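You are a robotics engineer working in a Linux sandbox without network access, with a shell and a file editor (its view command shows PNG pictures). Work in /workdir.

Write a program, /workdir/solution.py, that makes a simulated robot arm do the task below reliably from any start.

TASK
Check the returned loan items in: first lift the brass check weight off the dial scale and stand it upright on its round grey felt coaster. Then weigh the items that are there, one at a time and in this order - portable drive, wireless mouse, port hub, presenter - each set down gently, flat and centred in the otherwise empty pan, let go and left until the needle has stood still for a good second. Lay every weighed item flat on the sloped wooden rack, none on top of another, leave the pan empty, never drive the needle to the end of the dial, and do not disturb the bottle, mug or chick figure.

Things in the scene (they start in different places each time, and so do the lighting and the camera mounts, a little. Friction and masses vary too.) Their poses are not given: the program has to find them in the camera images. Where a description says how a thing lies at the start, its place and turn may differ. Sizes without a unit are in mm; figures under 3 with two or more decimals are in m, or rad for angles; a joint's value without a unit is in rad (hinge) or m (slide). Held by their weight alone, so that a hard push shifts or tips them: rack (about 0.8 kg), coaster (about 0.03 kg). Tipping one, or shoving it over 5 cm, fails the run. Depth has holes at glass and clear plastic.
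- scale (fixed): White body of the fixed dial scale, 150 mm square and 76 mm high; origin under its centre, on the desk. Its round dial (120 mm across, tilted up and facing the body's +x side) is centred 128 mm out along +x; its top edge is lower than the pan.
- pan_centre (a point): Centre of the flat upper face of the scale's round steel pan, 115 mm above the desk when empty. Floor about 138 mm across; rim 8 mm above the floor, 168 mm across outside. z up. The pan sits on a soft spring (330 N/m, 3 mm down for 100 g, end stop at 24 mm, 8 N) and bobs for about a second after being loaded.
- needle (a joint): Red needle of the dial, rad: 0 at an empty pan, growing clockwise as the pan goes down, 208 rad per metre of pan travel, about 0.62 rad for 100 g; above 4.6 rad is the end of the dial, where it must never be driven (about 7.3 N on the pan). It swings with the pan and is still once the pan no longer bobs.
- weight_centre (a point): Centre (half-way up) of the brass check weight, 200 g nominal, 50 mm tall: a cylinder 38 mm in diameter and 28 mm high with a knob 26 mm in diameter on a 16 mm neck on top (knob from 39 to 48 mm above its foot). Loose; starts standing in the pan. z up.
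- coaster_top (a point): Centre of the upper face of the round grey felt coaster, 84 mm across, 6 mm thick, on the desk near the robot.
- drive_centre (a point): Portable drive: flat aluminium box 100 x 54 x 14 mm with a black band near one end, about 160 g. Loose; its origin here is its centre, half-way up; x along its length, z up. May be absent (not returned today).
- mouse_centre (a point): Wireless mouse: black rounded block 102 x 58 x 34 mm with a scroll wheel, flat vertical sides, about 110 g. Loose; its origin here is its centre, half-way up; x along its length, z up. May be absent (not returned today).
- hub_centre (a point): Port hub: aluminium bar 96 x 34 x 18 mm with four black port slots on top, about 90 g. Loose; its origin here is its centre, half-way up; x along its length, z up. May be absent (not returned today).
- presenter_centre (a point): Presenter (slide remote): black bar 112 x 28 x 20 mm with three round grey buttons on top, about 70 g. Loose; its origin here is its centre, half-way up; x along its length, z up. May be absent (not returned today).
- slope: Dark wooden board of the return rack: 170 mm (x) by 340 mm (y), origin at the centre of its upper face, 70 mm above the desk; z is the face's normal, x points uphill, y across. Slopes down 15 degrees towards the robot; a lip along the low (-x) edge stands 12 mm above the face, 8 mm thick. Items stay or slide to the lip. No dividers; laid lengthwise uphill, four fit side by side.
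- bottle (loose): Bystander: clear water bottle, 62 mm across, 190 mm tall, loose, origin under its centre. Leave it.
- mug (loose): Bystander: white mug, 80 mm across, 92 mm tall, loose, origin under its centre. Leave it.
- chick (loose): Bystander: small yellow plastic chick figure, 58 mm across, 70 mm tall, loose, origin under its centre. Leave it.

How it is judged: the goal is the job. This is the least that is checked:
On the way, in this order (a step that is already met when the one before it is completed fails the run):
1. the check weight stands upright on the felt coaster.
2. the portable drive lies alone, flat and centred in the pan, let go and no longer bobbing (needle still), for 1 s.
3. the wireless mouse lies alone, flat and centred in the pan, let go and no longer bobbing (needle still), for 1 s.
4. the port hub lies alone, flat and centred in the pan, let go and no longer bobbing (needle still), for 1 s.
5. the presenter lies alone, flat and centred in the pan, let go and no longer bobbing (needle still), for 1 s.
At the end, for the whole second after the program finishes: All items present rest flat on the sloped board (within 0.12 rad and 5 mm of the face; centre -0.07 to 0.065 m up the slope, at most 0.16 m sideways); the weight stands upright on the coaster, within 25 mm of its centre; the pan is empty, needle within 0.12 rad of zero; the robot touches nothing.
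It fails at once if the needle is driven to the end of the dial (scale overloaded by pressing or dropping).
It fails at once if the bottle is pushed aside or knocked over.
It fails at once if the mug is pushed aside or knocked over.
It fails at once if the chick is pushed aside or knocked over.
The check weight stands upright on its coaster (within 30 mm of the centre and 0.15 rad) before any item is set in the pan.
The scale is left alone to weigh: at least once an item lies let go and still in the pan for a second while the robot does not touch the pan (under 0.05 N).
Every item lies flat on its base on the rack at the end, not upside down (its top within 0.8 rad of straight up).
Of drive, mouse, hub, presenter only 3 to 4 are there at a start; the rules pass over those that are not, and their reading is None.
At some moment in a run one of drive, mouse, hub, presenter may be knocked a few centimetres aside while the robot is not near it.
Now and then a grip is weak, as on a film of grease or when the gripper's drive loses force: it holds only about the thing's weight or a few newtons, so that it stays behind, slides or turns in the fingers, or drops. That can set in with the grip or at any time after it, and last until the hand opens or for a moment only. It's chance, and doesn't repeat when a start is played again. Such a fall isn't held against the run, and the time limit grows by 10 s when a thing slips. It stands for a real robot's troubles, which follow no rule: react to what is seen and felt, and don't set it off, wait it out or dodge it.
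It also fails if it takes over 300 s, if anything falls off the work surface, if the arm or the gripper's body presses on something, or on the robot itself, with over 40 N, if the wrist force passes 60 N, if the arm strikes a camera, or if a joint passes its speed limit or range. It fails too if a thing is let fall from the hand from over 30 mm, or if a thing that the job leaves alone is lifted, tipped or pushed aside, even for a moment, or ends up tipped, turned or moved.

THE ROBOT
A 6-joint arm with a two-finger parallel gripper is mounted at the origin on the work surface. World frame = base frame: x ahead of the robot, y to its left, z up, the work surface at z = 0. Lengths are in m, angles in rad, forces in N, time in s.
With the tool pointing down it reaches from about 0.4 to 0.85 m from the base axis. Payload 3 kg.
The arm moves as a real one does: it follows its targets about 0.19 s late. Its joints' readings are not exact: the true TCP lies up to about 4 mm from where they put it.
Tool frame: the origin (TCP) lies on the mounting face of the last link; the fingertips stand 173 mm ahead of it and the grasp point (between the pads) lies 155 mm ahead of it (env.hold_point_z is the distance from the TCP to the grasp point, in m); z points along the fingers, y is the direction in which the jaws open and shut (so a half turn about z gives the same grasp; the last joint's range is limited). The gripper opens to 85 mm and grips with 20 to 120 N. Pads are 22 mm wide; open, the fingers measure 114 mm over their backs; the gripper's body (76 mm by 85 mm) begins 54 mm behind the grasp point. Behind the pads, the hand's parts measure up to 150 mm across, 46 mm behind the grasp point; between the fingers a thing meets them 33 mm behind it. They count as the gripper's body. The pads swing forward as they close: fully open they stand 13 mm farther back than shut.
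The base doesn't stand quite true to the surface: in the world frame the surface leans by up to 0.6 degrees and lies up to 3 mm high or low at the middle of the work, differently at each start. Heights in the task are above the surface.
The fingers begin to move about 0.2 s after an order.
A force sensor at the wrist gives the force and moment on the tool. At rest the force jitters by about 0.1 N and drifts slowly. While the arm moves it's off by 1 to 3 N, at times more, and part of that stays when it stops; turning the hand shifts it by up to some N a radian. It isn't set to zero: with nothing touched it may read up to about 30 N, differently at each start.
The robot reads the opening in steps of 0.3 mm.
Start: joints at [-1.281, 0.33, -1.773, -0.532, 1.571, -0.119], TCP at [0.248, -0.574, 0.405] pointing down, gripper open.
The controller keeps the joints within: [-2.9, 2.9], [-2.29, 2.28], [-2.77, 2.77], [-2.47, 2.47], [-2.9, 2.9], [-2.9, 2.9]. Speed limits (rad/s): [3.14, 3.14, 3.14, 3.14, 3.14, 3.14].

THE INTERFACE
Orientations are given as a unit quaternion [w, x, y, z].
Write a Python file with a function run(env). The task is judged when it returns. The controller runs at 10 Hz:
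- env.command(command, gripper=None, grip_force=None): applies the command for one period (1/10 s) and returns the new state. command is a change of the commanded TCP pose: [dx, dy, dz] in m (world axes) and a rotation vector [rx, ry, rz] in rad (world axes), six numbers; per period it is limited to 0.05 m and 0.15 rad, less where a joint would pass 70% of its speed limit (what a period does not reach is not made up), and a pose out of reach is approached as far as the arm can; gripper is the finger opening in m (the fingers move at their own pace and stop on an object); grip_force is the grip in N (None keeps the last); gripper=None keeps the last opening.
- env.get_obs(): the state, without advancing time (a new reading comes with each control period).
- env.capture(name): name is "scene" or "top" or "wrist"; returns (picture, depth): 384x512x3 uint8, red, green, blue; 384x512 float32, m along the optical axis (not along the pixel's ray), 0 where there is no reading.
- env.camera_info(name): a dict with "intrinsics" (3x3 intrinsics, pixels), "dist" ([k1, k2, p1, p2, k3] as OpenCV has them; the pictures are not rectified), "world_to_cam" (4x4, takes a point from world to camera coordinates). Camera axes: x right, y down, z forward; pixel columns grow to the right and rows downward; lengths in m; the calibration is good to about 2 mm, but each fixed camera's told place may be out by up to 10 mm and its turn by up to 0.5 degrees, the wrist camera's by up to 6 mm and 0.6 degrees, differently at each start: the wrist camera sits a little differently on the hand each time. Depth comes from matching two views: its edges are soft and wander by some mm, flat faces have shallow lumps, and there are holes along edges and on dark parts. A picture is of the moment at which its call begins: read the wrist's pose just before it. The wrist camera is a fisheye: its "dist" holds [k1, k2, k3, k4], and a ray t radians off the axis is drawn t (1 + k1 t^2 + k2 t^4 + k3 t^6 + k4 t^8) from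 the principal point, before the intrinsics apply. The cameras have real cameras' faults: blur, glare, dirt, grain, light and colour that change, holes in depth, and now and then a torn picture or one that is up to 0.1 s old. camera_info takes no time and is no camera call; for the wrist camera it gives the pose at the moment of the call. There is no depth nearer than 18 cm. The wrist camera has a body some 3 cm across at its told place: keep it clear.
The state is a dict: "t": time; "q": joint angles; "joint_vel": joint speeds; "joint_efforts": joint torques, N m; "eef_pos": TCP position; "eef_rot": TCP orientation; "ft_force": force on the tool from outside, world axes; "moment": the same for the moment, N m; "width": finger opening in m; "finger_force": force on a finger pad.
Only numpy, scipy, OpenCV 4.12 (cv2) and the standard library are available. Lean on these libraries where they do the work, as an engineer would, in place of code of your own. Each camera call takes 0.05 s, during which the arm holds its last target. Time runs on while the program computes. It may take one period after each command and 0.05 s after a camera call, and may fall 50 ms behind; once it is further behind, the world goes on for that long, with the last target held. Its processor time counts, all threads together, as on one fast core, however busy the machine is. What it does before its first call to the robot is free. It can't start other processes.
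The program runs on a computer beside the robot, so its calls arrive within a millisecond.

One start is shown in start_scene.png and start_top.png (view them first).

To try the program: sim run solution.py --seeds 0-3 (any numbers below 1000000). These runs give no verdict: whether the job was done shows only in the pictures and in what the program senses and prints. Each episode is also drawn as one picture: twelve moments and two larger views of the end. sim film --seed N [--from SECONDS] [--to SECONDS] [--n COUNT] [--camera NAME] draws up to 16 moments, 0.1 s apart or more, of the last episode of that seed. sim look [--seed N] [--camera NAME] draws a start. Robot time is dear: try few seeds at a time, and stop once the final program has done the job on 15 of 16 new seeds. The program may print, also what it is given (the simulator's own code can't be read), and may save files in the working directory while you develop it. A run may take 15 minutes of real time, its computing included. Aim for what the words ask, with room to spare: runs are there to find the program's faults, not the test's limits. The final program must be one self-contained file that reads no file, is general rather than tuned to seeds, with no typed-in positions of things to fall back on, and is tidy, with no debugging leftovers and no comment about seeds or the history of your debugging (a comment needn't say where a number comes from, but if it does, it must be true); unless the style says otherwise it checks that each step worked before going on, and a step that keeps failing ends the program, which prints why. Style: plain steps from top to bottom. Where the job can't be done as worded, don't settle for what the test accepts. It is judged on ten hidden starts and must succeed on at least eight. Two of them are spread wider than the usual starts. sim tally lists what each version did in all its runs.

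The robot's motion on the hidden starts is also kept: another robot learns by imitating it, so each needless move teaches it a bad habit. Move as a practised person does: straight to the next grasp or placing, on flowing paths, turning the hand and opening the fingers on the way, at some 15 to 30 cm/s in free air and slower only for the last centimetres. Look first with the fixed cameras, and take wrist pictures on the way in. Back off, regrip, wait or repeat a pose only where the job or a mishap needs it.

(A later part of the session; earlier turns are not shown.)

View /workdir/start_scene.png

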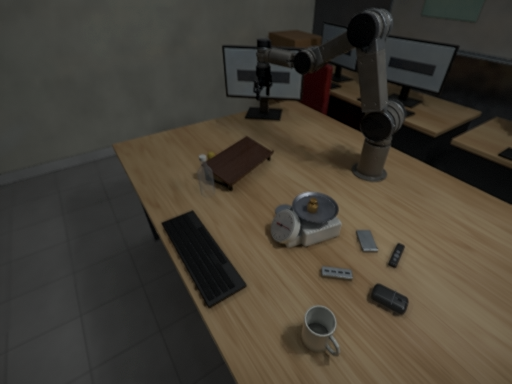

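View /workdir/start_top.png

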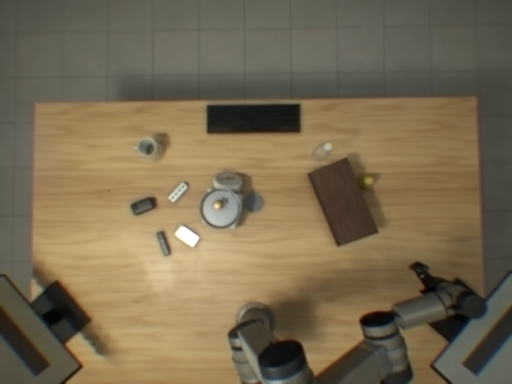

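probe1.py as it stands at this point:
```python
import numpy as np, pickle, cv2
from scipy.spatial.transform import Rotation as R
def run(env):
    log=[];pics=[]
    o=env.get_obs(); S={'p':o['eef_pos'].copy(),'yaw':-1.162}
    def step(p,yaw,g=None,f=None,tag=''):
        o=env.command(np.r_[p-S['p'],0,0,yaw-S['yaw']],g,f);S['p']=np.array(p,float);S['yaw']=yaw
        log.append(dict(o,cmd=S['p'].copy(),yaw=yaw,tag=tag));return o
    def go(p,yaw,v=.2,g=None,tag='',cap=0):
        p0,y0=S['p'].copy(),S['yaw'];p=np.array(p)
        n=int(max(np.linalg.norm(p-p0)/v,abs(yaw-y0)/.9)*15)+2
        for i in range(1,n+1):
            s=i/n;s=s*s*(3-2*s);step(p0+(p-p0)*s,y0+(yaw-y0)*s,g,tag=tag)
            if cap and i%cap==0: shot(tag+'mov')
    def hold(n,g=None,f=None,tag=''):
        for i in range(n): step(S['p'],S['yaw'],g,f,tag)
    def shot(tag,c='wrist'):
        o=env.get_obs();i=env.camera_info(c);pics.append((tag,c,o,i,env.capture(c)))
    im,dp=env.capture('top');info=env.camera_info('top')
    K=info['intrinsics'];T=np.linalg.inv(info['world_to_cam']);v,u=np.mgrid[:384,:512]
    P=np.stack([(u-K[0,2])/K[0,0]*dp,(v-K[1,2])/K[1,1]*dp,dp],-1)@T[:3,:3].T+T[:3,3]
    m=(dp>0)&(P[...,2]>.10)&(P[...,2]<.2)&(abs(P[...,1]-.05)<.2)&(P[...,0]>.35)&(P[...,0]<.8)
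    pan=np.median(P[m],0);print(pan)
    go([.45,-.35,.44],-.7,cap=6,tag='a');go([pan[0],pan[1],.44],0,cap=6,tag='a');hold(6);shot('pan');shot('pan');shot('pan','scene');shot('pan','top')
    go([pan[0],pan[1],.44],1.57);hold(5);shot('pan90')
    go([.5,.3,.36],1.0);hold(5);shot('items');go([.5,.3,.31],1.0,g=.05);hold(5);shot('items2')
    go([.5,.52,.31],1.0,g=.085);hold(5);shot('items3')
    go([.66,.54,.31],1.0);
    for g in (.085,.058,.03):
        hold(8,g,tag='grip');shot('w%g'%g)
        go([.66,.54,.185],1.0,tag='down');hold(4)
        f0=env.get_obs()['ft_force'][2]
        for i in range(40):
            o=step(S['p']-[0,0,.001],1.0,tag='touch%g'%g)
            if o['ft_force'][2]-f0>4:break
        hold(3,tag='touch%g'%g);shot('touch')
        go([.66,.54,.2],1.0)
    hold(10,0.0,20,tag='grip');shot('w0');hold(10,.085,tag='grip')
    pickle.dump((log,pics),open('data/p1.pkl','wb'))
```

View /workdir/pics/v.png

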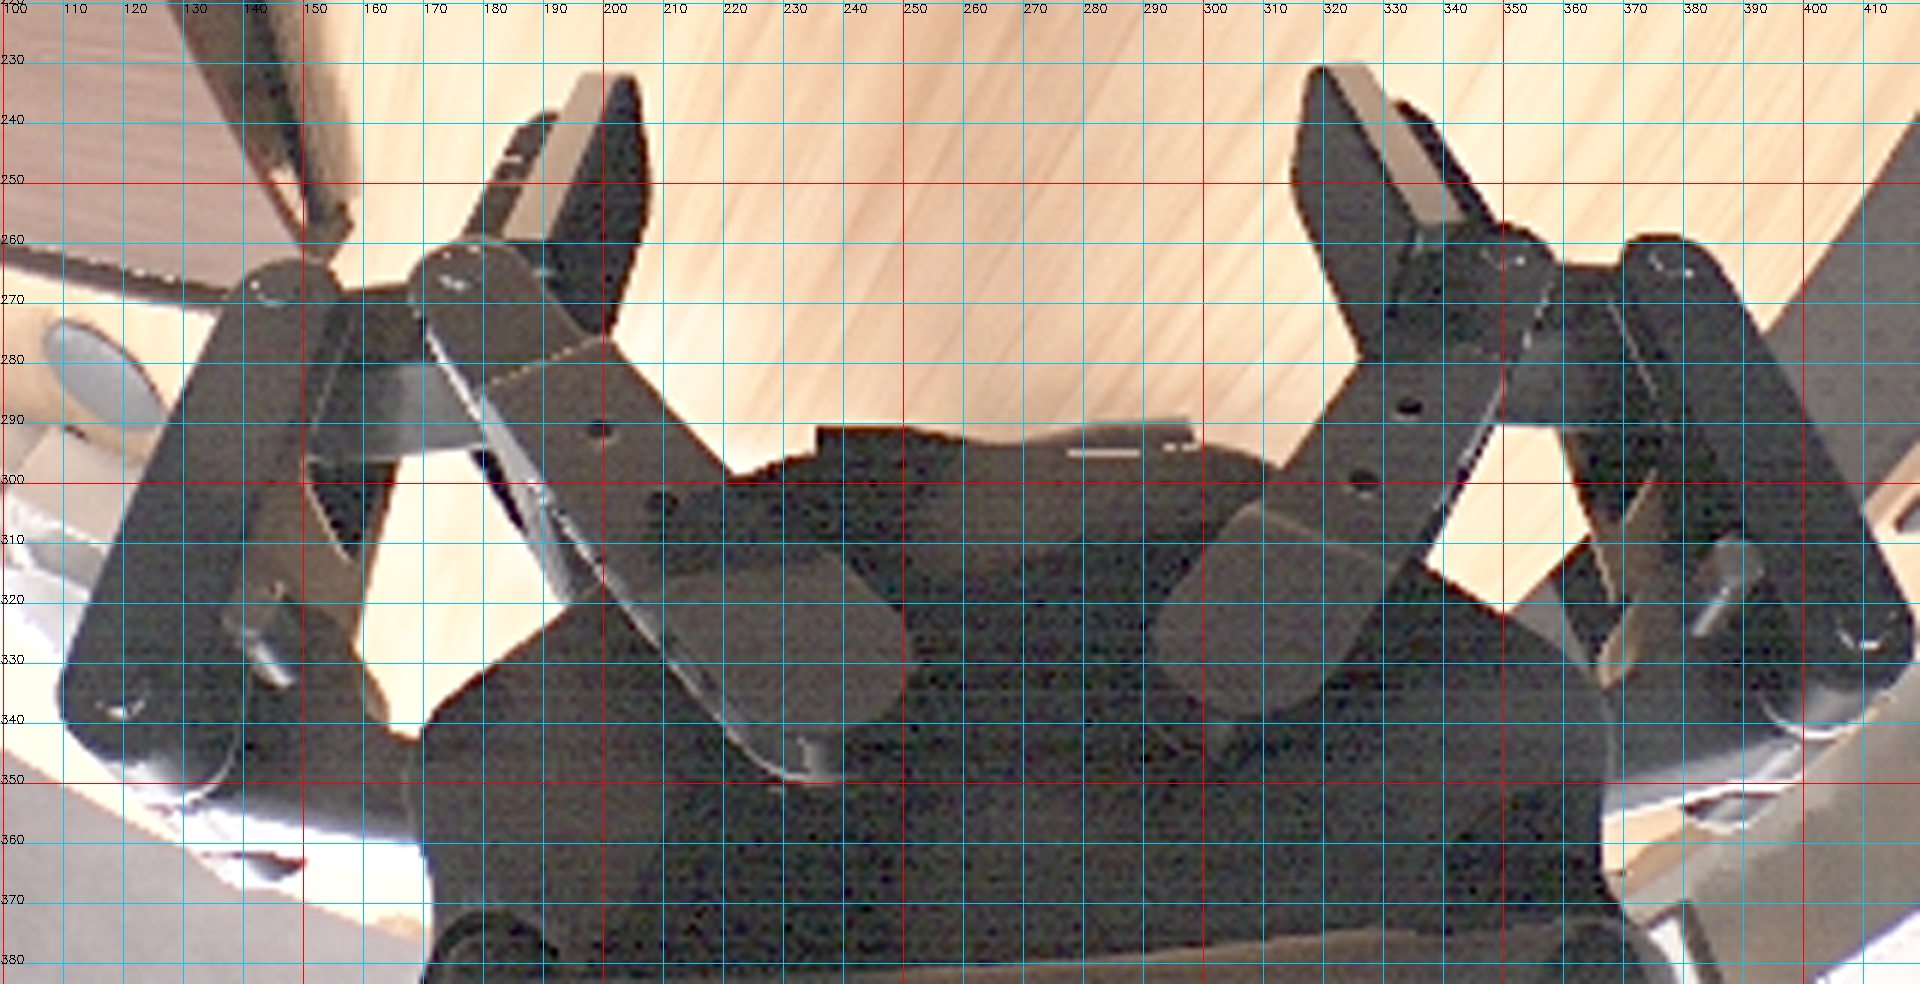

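```bash
cd /workdir; cat > ba.py <<'E'
import pickle,glob,numpy as np,cv2
from scipy.spatial.transform import Rotation as R
from scipy.optimize import least_squares
from scipy.ndimage import map_coordinates
np.set_printoptions(precision=2,suppress=True,linewidth=200)
D=[pickle.load(open(f'data/start{s}.pkl','rb')) for s in range(12)]
o=D[0]['obs'];T=np.eye(4);T[:3,:3]=R.from_quat(o['eef_rot'],scalar_first=True).as_matrix();T[:3,3]=o['eef_pos']
C=np.linalg.inv(T)@np.linalg.inv(D[0]['wrist_info']['world_to_cam']);K=D[0]['wrist_info']['intrinsics'];k=D[0]['wrist_info']['dist']
IM=[d['wrist'][0][0] for d in D]+[np.load(f) for f in sorted(glob.glob('data/hand_*.npy'))]
def proj(P,e):
    Q=(P-C[:3,3]*1000-e[:3])@(R.from_rotvec(np.radians(e[3:6])).as_matrix()@C[:3,:3])
    r=np.hypot(Q[...,0],Q[...,1]);t=np.arctan2(r,Q[...,2]);s=t*(1+k[0]*t**2+k[1]*t**4+k[2]*t**6+k[3]*t**8)/r
    return Q[...,:2]*s[...,None]*[K[0,0],K[1,1]]+K[:2,2]
# right px, left px, x guess ; bright side is on the left-hand normal
seg=[(((315,249),(318.3,233)),((207.8,250),(205.3,234)),(-9,9)),
(((325.0,276),(315.5,254)),((202,274),(207.3,255)),(-11,-11)),
(((320,230.3),(326,230.2)),((204,231.8),(197.5,231.7)),(11,11)),
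(((314.5,296),(325,281)),((218,295),(204,279)),(19,19)),
(((283,290),(296,289.3)),((251,290.8),(237,290.8)),(10,10)),
(((300,293.7),(311,297)),((234,295.5),(224,298.7)),(15,15)),
(((339,240),(348,254)),((185,241),(178,256)),(7,7)),
(((360,263.6),(368,264)),((166,267.3),(158,268)),(7,7)),
(((372,259),(380,259)),((153,263),(146,263)),(13,13)),
(((387,265),(415,317)),((137,271),(112,325)),(13,13)),
(((338,314.5),(349,321)),((190,323),(179,331)),(25,25)),
(((366.5,357),(366.5,366)),((170.5,362),(171.3,372)),(30,30)),
(((358,290.7),(351,290)),((167,296),(176,294.6)),(-7,-7))]
M=np.array([1,-1,1])
def f0(x):
    e=x[:6];P=x[6:].reshape(-1,2,3)
    r=[(proj(P,e)-np.array([s[0] for s in seg])).ravel(),(proj(P*M,e)-np.array([s[1] for s in seg])).ravel(),(P[...,0]-np.array([s[2] for s in seg])).ravel()/3,e[:3]/3,e[3:]/.3,anch(P)]
    return np.concatenate(r)
def anch(P):
    return np.r_[P[0,:,1]-42.7,P[0,:,2]-160,P[1,:,0]+11,P[1,:,1]-42.7,P[2,:,0]-11,P[2,:,2]-160]/.7
x=least_squares(f0,np.r_[np.zeros(6),np.tile([10,40,120],len(seg)*2)]).x
print(x[:6]);P0=x[6:].reshape(-1,2,3);print(P0.reshape(-1,6))
S=np.linspace(0,1,5)[:,None]
def pts(P,e):
    X=P[:,None,0]*(1-S)+P[:,None,1]*S;X=np.concatenate([X,X*M]);u=proj(X,e)
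    t=np.gradient(u,axis=1);t/=np.linalg.norm(t,axis=-1,keepdims=True)
    n=np.stack([t[...,1],-t[...,0]],-1);n[len(P):]*=-1
    return u.reshape(-1,2),n.reshape(-1,2)
def samp(g,u): return map_coordinates(g,[u[...,1],u[...,0]],order=1,mode='nearest')
G=[cv2.GaussianBlur(im.astype(np.float32).mean(2),(0,0),.8) for im in IM]
def meas(g,P,e,w):
    u,n=pts(P,e);s=np.arange(-w-1,w+1.01,.25)
    pr=samp(g,u[:,None]+n[:,None]*s[:,None]);d=pr[:,8:]-pr[:,:-8];i=d.argmax(1);s=s[4:-4]
    wt=np.clip(d-.6*d.max(1,keepdims=True),0,None)*(abs(s-s[i][:,None])<1.6)+1e-9
    off=(wt*s).sum(1)/wt.sum(1);q=d.max(1);return u+n*off[:,None],n,np.clip(q/np.percentile(q,70),0,1)*(abs(off)<w-.5)
E=[]
for g in G:
    gs=cv2.GaussianBlur(np.sqrt(g),(0,0),1.5);best=[]
    for t in np.mgrid[-7:7.1:1.4,-7:7.1:1.4,-7:7.1:1.4].reshape(3,-1).T:
        u,n=pts(P0,np.r_[t,0,0,0]);best.append(((samp(gs,u+1.5*n)-samp(gs,u-1.5*n)).sum(),*t))
    E.append(np.r_[max(best)[1:],0,0,0,0])
E=np.array(E);P=P0.copy();N=len(G)
for it,w in enumerate((4,3,2.5,2.5)):
    Ms=[meas(g,P,e,w) for g,e in zip(G,E)]
    def f(x):
        E=x[:7*N].reshape(N,7);P=x[7*N:].reshape(-1,2,3)
        r=[(((pts(P,e)[0]-m[0])*m[1]).sum(1)+e[6])*m[2]/.3 for e,m in zip(E,Ms)]
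        d=P0[:,1]-P0[:,0];d/=np.linalg.norm(d,axis=1,keepdims=True)
        return np.concatenate(r+[(E/[3.3,3.3,3.3,.33,.33,.33,.3]).ravel(),anch(P),(P-P0).ravel()/8,((P-P0)*d[:,None]).sum(-1).ravel()/1])
    def loss(z):
        n=N*len(Ms[0][0]);rho=np.array([z,np.ones_like(z),np.zeros_like(z)]);t=1+z[:n]/2
        rho[0,:n]=2*np.log(t);rho[1,:n]=1/t;rho[2,:n]=-.5/t**2;return rho
    sol=least_squares(f,np.r_[E.ravel(),P.ravel()],loss=loss,max_nfev=15);E=sol.x[:7*N].reshape(N,7);P=sol.x[7*N:].reshape(-1,2,3)
    r=sol.fun[:N*len(Ms[0][0])].reshape(N,2,len(P),5)*.3
    print(it,sol.cost,np.median(abs(r)))
print(np.median(abs(r),axis=(0,3)));print(np.median(r,axis=(0,3)))
print(E);print('mean',E.mean(0),'std',E.std(0));print(np.round(P.reshape(-1,6),1).tolist())
pickle.dump((P,E),open('data/ba.pkl','wb'))
ims=[]
for im,e in zip(IM[:12],E):
    b=cv2.resize(im[210:384,100:420,::-1],None,fx=2,fy=2)
    for u in pts(P,e)[0]: cv2.circle(b,tuple(np.round((u-[100,210]+.25)*2).astype(int)),1,(0,255,0),-1)
    ims.append(b)
cv2.imwrite('pics/v.png',np.vstack([np.hstack(ims[i*3:i*3+3]) for i in range(4)]))
E
time python3 ba.py
```

View /workdir/pics/v.png

```text
[ 4.55 -0.79  3.24  0.09  0.26  0.68]
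[[ -6.76  42.53 160.16   8.45  42.66 159.99]
 [-10.91  42.81 134.14 -10.9   42.97 159.02]
 [ 10.79  43.47 159.86  10.71  48.5  159.82]
 [ 18.33  20.63  91.16  17.26  28.85 101.42]
 [ 12.69   7.57 100.49  12.01  14.15 101.  ]
 [ 16.64  14.48  93.81  17.48  18.58  90.67]
 [  7.3   56.35 150.24   7.82  55.46 131.32]
 [  7.63  59.54 119.53   7.83  64.53 117.63]
 [ 13.19  65.17 115.7   14.04  69.37 113.54]
 [ 12.92  72.42 107.21  12.91  67.06  66.67]
 [ 18.13  28.74  76.88  18.32  32.06  72.18]
 [ 24.98  29.29  53.87  37.79  42.8  -74.84]
 [ -7.21  58.88 109.14  -6.36  53.41 110.51]]
0 215.4079567717718 0.07234048129537407
1 164.97258964962762 0.06277538080653945
2 158.89860068118577 0.061674149195668826
3 158.0755708805783 0.06340382803116174
[[0.08 0.04 0.05 0.07 0.07 0.07 0.06 0.08 0.22 0.04 0.03 0.   0.05]
 [0.08 0.06 0.07 0.07 0.07 0.06 0.1  0.07 0.13 0.12 0.04 0.   0.06]]
[[-0.03  0.02 -0.02  0.02  0.06  0.   -0.    0.02 -0.13 -0.    0.01  0.   -0.  ]
 [ 0.01  0.01  0.06 -0.02 -0.06  0.    0.04  0.02  0.06  0.   -0.02  0.    0.02]]
[[ 4.53 -2.4   2.61 -0.37  0.14  0.27 -0.09]
 [ 3.72  3.89  1.63 -0.13  0.19  0.22  0.02]
 [ 6.1  -0.27  0.25  0.35  0.04 -0.08  0.02]
 [ 1.   -0.61  3.26 -0.18  0.11  0.08  0.01]
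 [ 0.61  0.11 -3.68 -0.1   0.06  0.36 -0.05]
 [-2.18 -1.41 -1.55  0.16 -0.09 -0.16 -0.01]
 [ 1.46 -1.76  4.85 -0.07  0.14  0.26 -0.04]
 [ 1.2   2.37  1.98  0.14  0.29  0.41 -0.02]
 [ 3.02  2.57  2.01  0.4   0.1  -0.13  0.01]
 [ 2.5  -1.84  2.84  0.21 -0.37  0.14  0.06]
 [ 5.21  3.29 -1.84 -0.24  0.06  0.19 -0.04]
 [ 6.13 -0.44 -0.92  0.55  0.15  0.05 -0.06]]
mean [ 2.78  0.29  0.95  0.06  0.07  0.13 -0.02] std [2.4  2.08 2.4  0.27 0.16 0.18 0.04]
[[-6.7, 42.3, 160.4, 8.4, 42.3, 160.2], [-10.7, 42.6, 134.2, -10.7, 42.8, 159.0], [10.1, 43.5, 159.4, 10.2, 48.6, 159.5], [19.5, 21.3, 90.7, 18.2, 29.5, 101.1], [11.1, 7.4, 101.1, 10.9, 14.0, 101.4], [10.5, 18.4, 97.3, 10.3, 23.1, 94.6], [6.3, 56.4, 150.2, 7.6, 55.5, 131.3], [7.7, 59.4, 119.2, 7.9, 64.3, 117.0], [13.7, 64.4, 114.2, 13.6, 69.5, 113.7], [12.6, 72.9, 107.1, 13.8, 66.7, 66.9], [10.3, 33.0, 79.6, 10.4, 36.3, 74.9], [10.1, 35.9, 53.1, 44.6, 36.8, -74.8], [-6.8, 58.6, 107.8, -5.3, 53.1, 108.5]]

real	0m22.619s
user	0m38.053s
sys	0m3.338s
```

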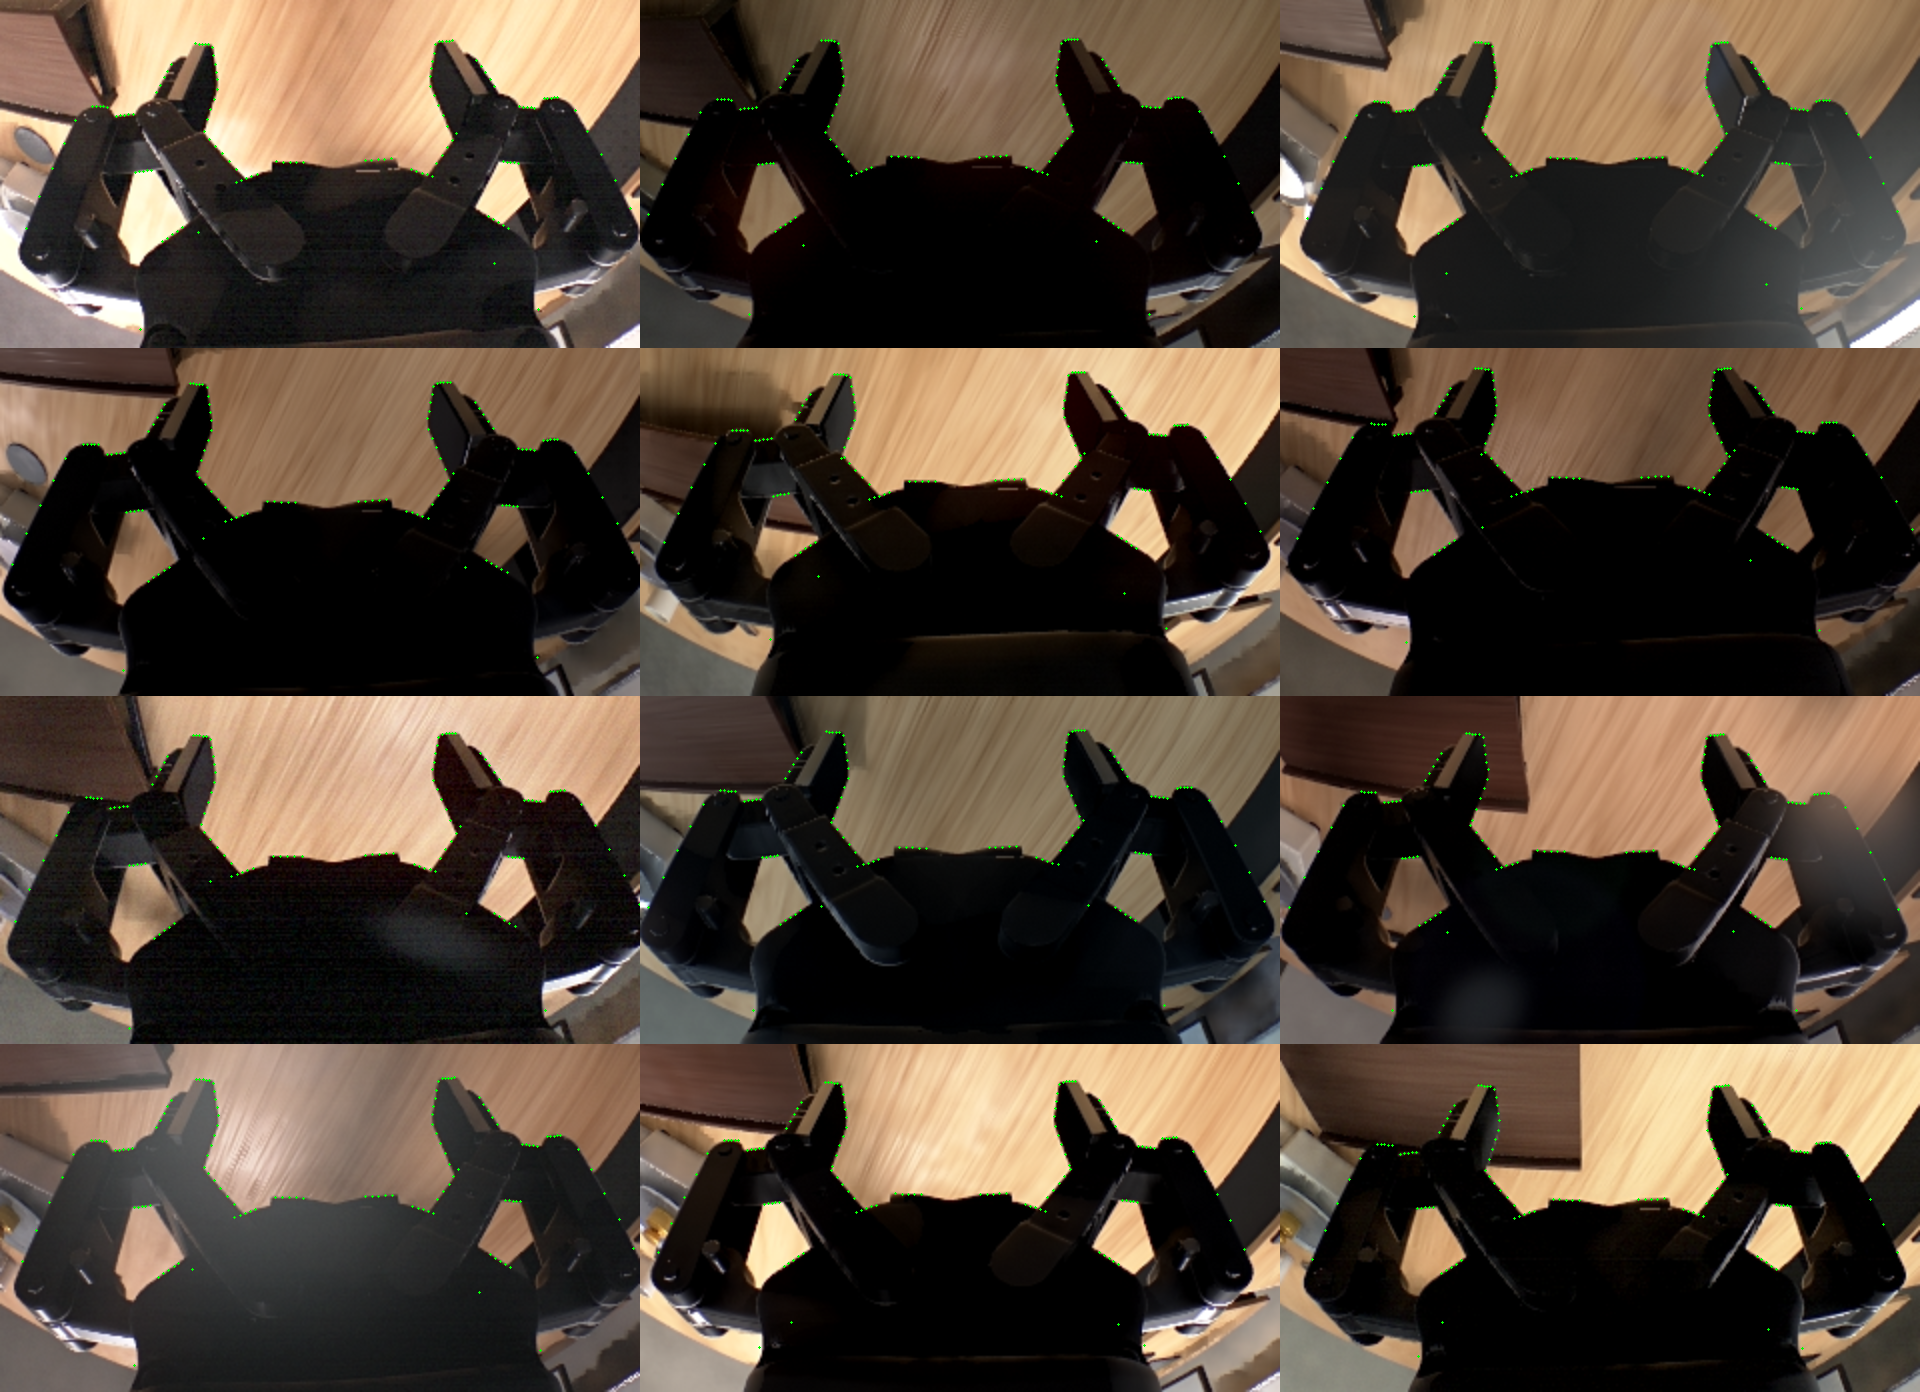

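```bash
cd /workdir; python3 - <<'E'
s=open('probe1.py').read()
i=s.index("    go([.45,-.35")
s=s[:i]+'''    hold(1);shot('start')
    go([pan[0],pan[1],.44],-1.4,v=.3);hold(6);shot('pan')
    go([pan[0],pan[1],.44],0.1);hold(6);shot('pan')
    go([pan[0],pan[1],.44],1.6);hold(6);shot('pan')
    go([.58,.58,.33],1.0,v=.3,g=.056);hold(6);shot('desk')
    go([.58,.58,.183],1.0);hold(4)
    f0=env.get_obs()['ft_force'][2]
    for i in range(60):
        o=step(S['p']-[0,0,.0005],1.0,tag='touch')
        if o['ft_force'][2]-f0>2.5:break
    print(o['eef_pos'],o['ft_force'][2]-f0)
    go([.58,.58,.2],1.0)
    import time
    pickle.dump((log,pics),open('data/p2_%d.pkl'%time.time_ns(),'wb'))
'''
open('probe2.py','w').write(s)
E
for s in 2 4 6; do sim run probe2.py --seeds $s; mv data/p2_1* data/cal$s.pkl; done
```

```text
seed 2: ran (20.4 s)
  peaks (forces smoothed over 0.04 s; joint_speed as a share of its limit): {'wrist_N': 15.58, 'joint_speed': 0.27}
  printed:
    [ 0.58669722 -0.06832236  0.11699327]
    [0.57997868 0.57996491 0.17267784] 6.1732344517516164
seed 2 drawn, picture: /workdir/pics/film_14_2.png
1 run
seed 4: stopped at 15.92 s: the force at the wrist passed 60 N (15.92 s, 0.28 s of it while the program computed)
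  peaks (forces smoothed over 0.04 s; joint_speed as a share of its limit): {'wrist_N': 63.08, 'joint_speed': 0.27}
  printed:
    [0.58023291 0.08690011 0.10977159]
seed 4 drawn, picture: /workdir/pics/film_15_4.png
1 run
seed 6: ran (20.3 s)
  peaks (forces smoothed over 0.04 s; joint_speed as a share of its limit): {'wrist_N': 12.82, 'joint_speed': 0.27}
  printed:
    [ 0.55683845 -0.00936327  0.1108154 ]
    [0.58011162 0.58002119 0.17260108] 3.1266418898474657
seed 6 drawn, picture: /workdir/pics/film_16_6.png
1 run
mv: cannot stat 'data/p2_1*': No such file or directory
```

View /workdir/pics/film_15_4.png

```bash
cd /workdir; cat > v6.py <<'E'
import pickle,numpy as np,cv2
from scipy.spatial.transform import Rotation as R
from scipy.optimize import least_squares
np.set_printoptions(precision=2,suppress=True,linewidth=200)
Pm,E=pickle.load(open('data/ba.pkl','rb'))
def camcloud(dp,info):
    K=info['intrinsics'];v,u=np.mgrid[:384,:512]
    x=(u-K[0,2])/K[0,0];y=(v-K[1,2])/K[1,1];rd=np.hypot(x,y)+1e-9;t=rd.copy();k=info['dist']
    for _ in range(8): t=rd/(1+k[0]*t**2+k[1]*t**4+k[2]*t**6+k[3]*t**8)
    s=np.tan(np.minimum(t,1.3))/rd
    return np.stack([x*s*dp,y*s*dp,dp],-1)[(dp>0)&(t<.8)]
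def world(Q,o,info,e):
    T=np.eye(4);T[:3,:3]=R.from_quat(o['eef_rot'],scalar_first=True).as_matrix();T[:3,3]=o['eef_pos']
    C=np.linalg.inv(T)@np.linalg.inv(info['world_to_cam']);C[:3,3]+=e[:3]/1000;C[:3,:3]=R.from_rotvec(np.radians(e[3:6])).as_matrix()@C[:3,:3]
    W=T@C;return Q@W[:3,:3].T+W[:3,3]
for s,f,touch in((0,'p1',(.66,.54,.1746-.1682)),(2,'cal2',(.58,.58,.1728-.1686)),(6,'cal6',(.58,.58,.17265-.1686))):
  log,pics=pickle.load(open(f'data/{f}.pkl','rb'))
  for e in (np.zeros(7),E[s]):
    print('seed',s,e,'touch',touch[2]*1000)
    for tag,c,o,info,(im,dp) in pics:
        if c!='wrist' or tag not in('pan','pan90','desk','w0.085'):continue
        P=world(camcloud(dp,info),o,info,e)
        m=abs(P[:,2])<.02
        for it in range(4):
            cc=np.linalg.lstsq(np.c_[P[m][:,:2],np.ones(m.sum())],P[m][:,2],rcond=None)[0]
            h=P[:,2]-P[:,:2]@cc[:2]-cc[2]; m&=abs(h)<0.004
        out=''
        if 'pan' in tag:
            near=np.linalg.norm(P[:,:2]-o['eef_pos'][:2],axis=1)<.1
            k=P[near&(h>.153)];c0=cv2.minEnclosingCircle(k[:,:2].astype('f')*1000)
            out=(np.array(c0[0]),round(c0[1],1),k[:,:2].mean(0)*1000,np.median(h[near&(h>.1)&(h<.12)])*1000,np.median(h[near&(h>.153)])*1000)
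        print('  ',tag,np.degrees(cc[:2]),'z %.2f'%(1000*cc@np.r_[o['eef_pos'][:2],1]),out)
E
python3 v6.py
```

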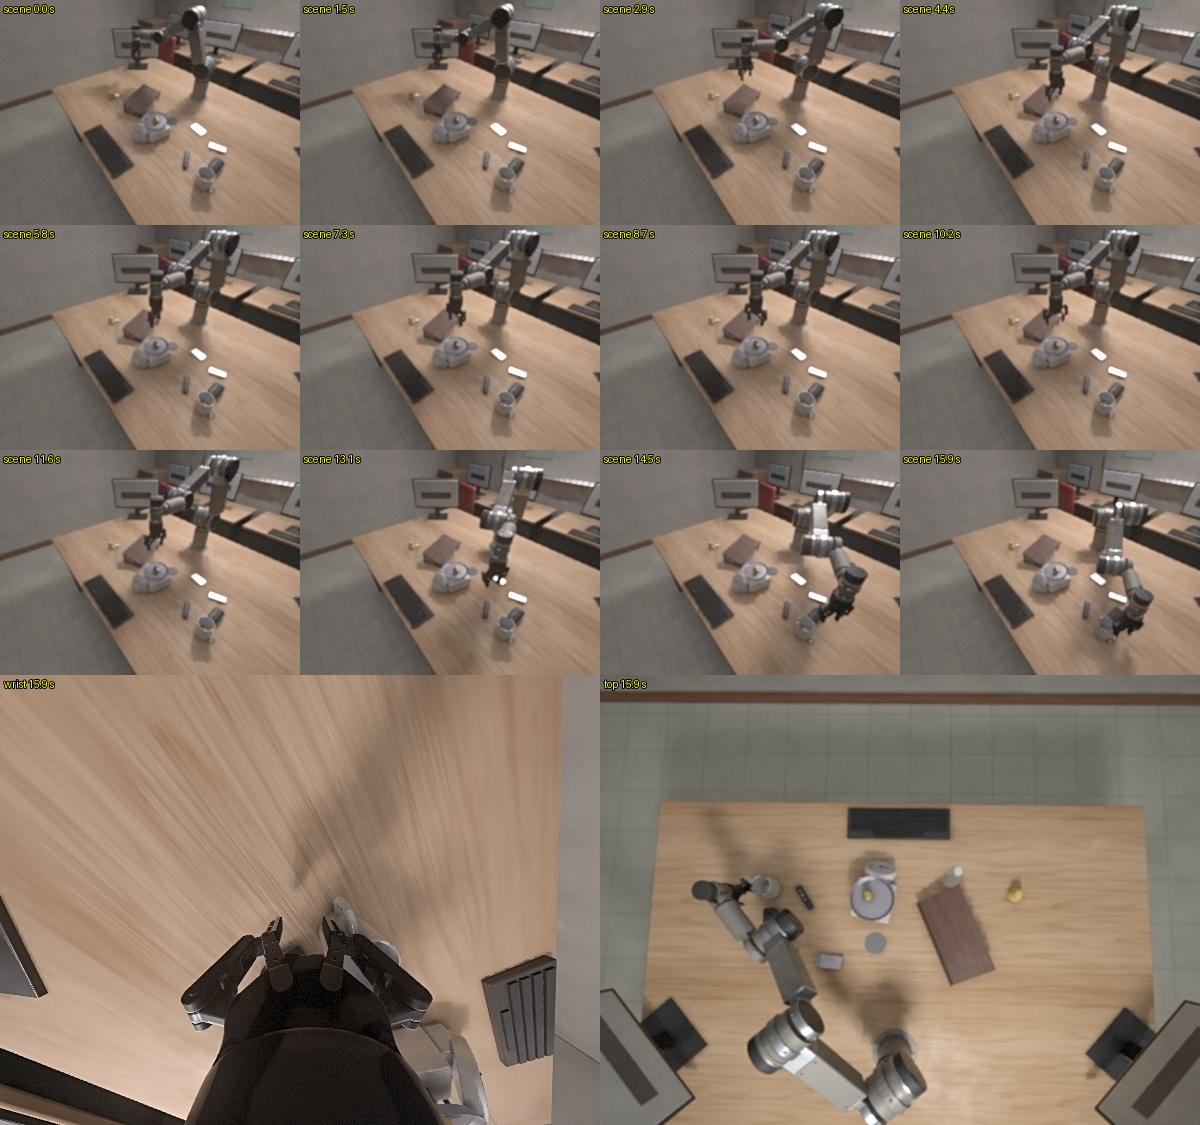

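```text
seed 0 [0. 0. 0. 0. 0. 0. 0.] touch 6.400000000000016
   pan [-0.36  1.  ] z 2.90 (array([476.28,  77.57]), 12.4, array([477.67,  77.67]), np.float64(108.93464119873276), np.float64(157.15318751016378))
   pan [-0.36  1.01] z 2.91 (array([475.7 ,  77.72]), 12.9, array([477.45,  74.35]), np.float64(109.05573887196324), np.float64(157.01336280175283))
   pan90 [-0.64  0.36] z 3.32 (array([481.46,  73.98]), 12.9, array([481.73,  72.91]), np.float64(108.73528029987092), np.float64(157.11944576009085))
   w0.085 [-0.78  0.55] z 6.14 
seed 0 [ 4.53 -2.4   2.61 -0.37  0.14  0.27 -0.09] touch 6.400000000000016
   pan [-0.21  0.64] z 0.15 (array([481.39,  78.88]), 12.4, array([482.77,  78.99]), np.float64(108.9250678044634), np.float64(157.1263867396208))
   pan [-0.22  0.65] z 0.16 (array([480.81,  79.03]), 12.9, array([482.53,  75.67]), np.float64(109.04812459453628), np.float64(156.98276758412953))
   pan90 [-0.27  0.5 ] z 0.51 (array([480.25,  79.23]), 12.9, array([480.5 ,  78.15]), np.float64(108.72016205426002), np.float64(157.103375402306))
   w0.085 [-0.4   0.47] z 3.33 
seed 2 [0. 0. 0. 0. 0. 0. 0.] touch 4.200000000000009
   pan [-0.18  0.73] z -1.00 (array([562.19, -65.27]), 12.7, array([563.21, -66.22]), np.float64(108.49330085948402), np.float64(156.53037680505494))
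   pan [0.02 0.38] z -1.55 (array([559.71, -72.23]), 12.2, array([560.6 , -71.98]), np.float64(109.0548589495061), np.float64(157.27036129640368))
   pan [0.35 0.67] z -1.14 (array([566.12, -75.68]), 12.5, array([566.49, -74.66]), np.float64(108.76626778910098), np.float64(156.93203490963765))
   desk [0.04 0.28] z 2.84 
seed 2 [ 6.1  -0.27  0.25  0.35  0.04 -0.08  0.02] touch 4.200000000000009
   pan [0.17 0.75] z -1.25 (array([564.94, -71.21]), 12.7, array([565.95, -72.15]), np.float64(108.51672656256336), np.float64(156.53427269385247))
   pan [0.02 0.73] z -1.91 (array([565.79, -69.94]), 12.2, array([566.69, -69.71]), np.float64(109.0978183478418), np.float64(157.2808710275252))
   pan [0.  0.7] z -1.52 (array([564.24, -69.48]), 12.5, array([564.62, -68.46]), np.float64(108.7604576600964), np.float64(156.92538500312497))
   desk [-0.24  0.5 ] z 2.47 
seed 6 [0. 0. 0. 0. 0. 0. 0.] touch 4.049999999999998
   pan [-0.42  0.58] z 5.24 (array([561.23,  -5.95]), 12.6, array([561.43,  -7.13]), np.float64(108.67427238474866), np.float64(156.94245033761916))
   pan [-0.8   0.51] z 5.11 (array([560.84,  -9.34]), 12.6, array([561.91,  -9.04]), np.float64(108.84245103510446), np.float64(156.89423444018607))
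   pan [-0.69  0.11] z 5.51 (array([564.01,  -9.6 ]), 12.4, array([563.9 ,  -8.56]), np.float64(108.56039651777911), np.float64(156.80735540126506))
   desk [-0.99  0.07] z 6.42 
seed 6 [ 1.46 -1.76  4.85 -0.07  0.14  0.26 -0.04] touch 4.049999999999998
   pan [-0.4  0.5] z 0.49 (array([563.39,  -7.7 ]), 12.6, array([563.59,  -8.87]), np.float64(108.40172447366118), np.float64(156.66531041288889))
   pan [-0.65  0.47] z 0.09 (array([562.72,  -7.33]), 12.6, array([563.75,  -7.02]), np.float64(108.83271350292253), np.float64(156.87865449760207))
   pan [-0.61  0.27] z 0.49 (array([562.12,  -7.62]), 12.4, array([562.  ,  -6.62]), np.float64(108.49408418827484), np.float64(156.75262255118676))
   desk [-0.85  0.16] z 1.37
```

```bash
cd /workdir; cat > fk.py <<'E'
import pickle,numpy as np
from scipy.spatial.transform import Rotation as R
np.set_printoptions(precision=3,suppress=True,linewidth=200)
log=sum([pickle.load(open(f'data/{f}.pkl','rb'))[0] for f in('p1','cal2','cal6')],[])
q=np.array([l['q'] for l in log]);p=np.array([l['eef_pos'] for l in log])
r=p[:,0]*np.cos(q[:,0])+p[:,1]*np.sin(q[:,0]);lat=-p[:,0]*np.sin(q[:,0])+p[:,1]*np.cos(q[:,0])
print('lat',lat.mean(),lat.std());print(np.linalg.lstsq(np.c_[q[:,1:3],np.ones(len(q))],q[:,3],rcond=None)[0])
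a=q[:,1];b=q[:,1]-q[:,2]
A=np.c_[np.sin(a),np.sin(b),np.ones(len(q))];c=np.linalg.lstsq(A,r,rcond=None)[0];print(c,(A@c-r).std())
A=np.c_[np.cos(a),np.cos(b),np.ones(len(q))];d=np.linalg.lstsq(A,p[:,2],rcond=None)[0];print(d,(A@d-p[:,2]).std())
for z in(.175,.25,.35):
  for rr in(.3,.35,.4,.85,.9):
    x=np.sqrt(rr**2-lat.mean()**2)-c[2];y=z-d[2];L=np.hypot(x,y);e=np.arccos((L*L-c[0]**2-c[1]**2)/2/c[0]/c[1])
    a=np.arctan2(x,y)-np.arctan2(c[1]*np.sin(e),c[0]+c[1]*np.cos(e));print(z,rr,round(a,2),round(-e,2))
E
python3 fk.py
sed -i 's/^(((366.5,357).*$//' ba.py; python3 ba.py | tail -18
```

```text
lat 0.07419036779774547 8.103713670637156e-07
[-0.999  1.     1.569]
[0.362 0.315 0.232] 0.00014600221209447065
[0.362 0.315 0.222] 0.0006417857144470899
0.175 0.3 1.44 -2.97
0.175 0.35 0.97 -2.81
0.175 0.4 0.8 -2.66
0.175 0.85 1.25 -0.85
0.175 0.9 1.48 -0.35
0.25 0.3 0.43 -3.01
0.25 0.35 0.33 -2.83
0.25 0.4 0.35 -2.67
0.25 0.85 1.13 -0.86
0.25 0.9 1.36 -0.37
0.35 0.3 -0.61 -2.75
0.35 0.35 -0.34 -2.66
0.35 0.4 -0.15 -2.54
0.35 0.85 1.01 -0.77
0.35 0.9 nan nan
[[0.09 0.04 0.05 0.07 0.07 0.07 0.05 0.08 0.21 0.04 0.04 0.06]
 [0.08 0.06 0.07 0.07 0.07 0.05 0.1  0.08 0.12 0.12 0.05 0.06]]
[[-0.03  0.02 -0.02  0.03  0.06  0.    0.    0.02 -0.12 -0.    0.02 -0.01]
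 [ 0.01  0.01  0.05 -0.01 -0.07  0.    0.04  0.03  0.06  0.01 -0.03  0.02]]
[[ 4.5  -2.33  2.6  -0.34  0.15  0.29 -0.08]
 [ 3.7   3.86  1.62 -0.14  0.19  0.22  0.02]
 [ 6.08 -0.28  0.22  0.35  0.05 -0.09  0.02]
 [ 0.93 -0.56  3.22 -0.17  0.14  0.09  0.01]
 [ 0.66  0.11 -3.65 -0.09  0.03  0.36 -0.05]
 [-2.11 -1.4  -1.52  0.16 -0.13 -0.15 -0.01]
 [ 1.44 -1.74  4.83 -0.06  0.15  0.26 -0.04]
 [ 1.15  2.38  1.95  0.14  0.32  0.41 -0.02]
 [ 2.99  2.53  2.    0.38  0.11 -0.14  0.01]
 [ 2.5  -1.79  2.83  0.23 -0.38  0.16  0.06]
 [ 5.25  3.24 -1.83 -0.26  0.04  0.18 -0.04]
 [ 6.09 -0.44 -0.93  0.55  0.16  0.05 -0.06]]
mean [ 2.76  0.3   0.95  0.06  0.07  0.14 -0.01] std [2.38 2.05 2.38 0.27 0.17 0.18 0.04]
[[-6.8, 42.3, 160.4, 8.4, 42.3, 160.2], [-10.7, 42.6, 134.1, -10.8, 42.8, 158.9], [10.0, 43.6, 159.4, 10.2, 48.6, 159.5], [19.7, 21.3, 90.6, 18.3, 29.6, 101.1], [11.3, 7.5, 100.9, 11.1, 14.1, 101.2], [10.7, 18.4, 97.2, 10.5, 23.0, 94.4], [6.3, 56.4, 150.5, 7.5, 55.5, 131.5], [7.8, 59.5, 119.0, 8.0, 64.4, 116.8], [13.9, 64.4, 114.0, 13.7, 69.6, 113.5], [12.6, 72.9, 107.2, 14.0, 66.4, 66.7], [10.6, 32.9, 79.2, 10.8, 36.2, 74.5], [-6.7, 58.7, 107.7, -5.2, 53.2, 108.3]]
/workdir/fk.py:13: RuntimeWarning: invalid value encountered in arccos
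  x=np.sqrt(rr**2-lat.mean()**2)-c[2];y=z-d[2];L=np.hypot(x,y);e=np.arccos((L*L-c[0]**2-c[1]**2)/2/c[0]/c[1])
```

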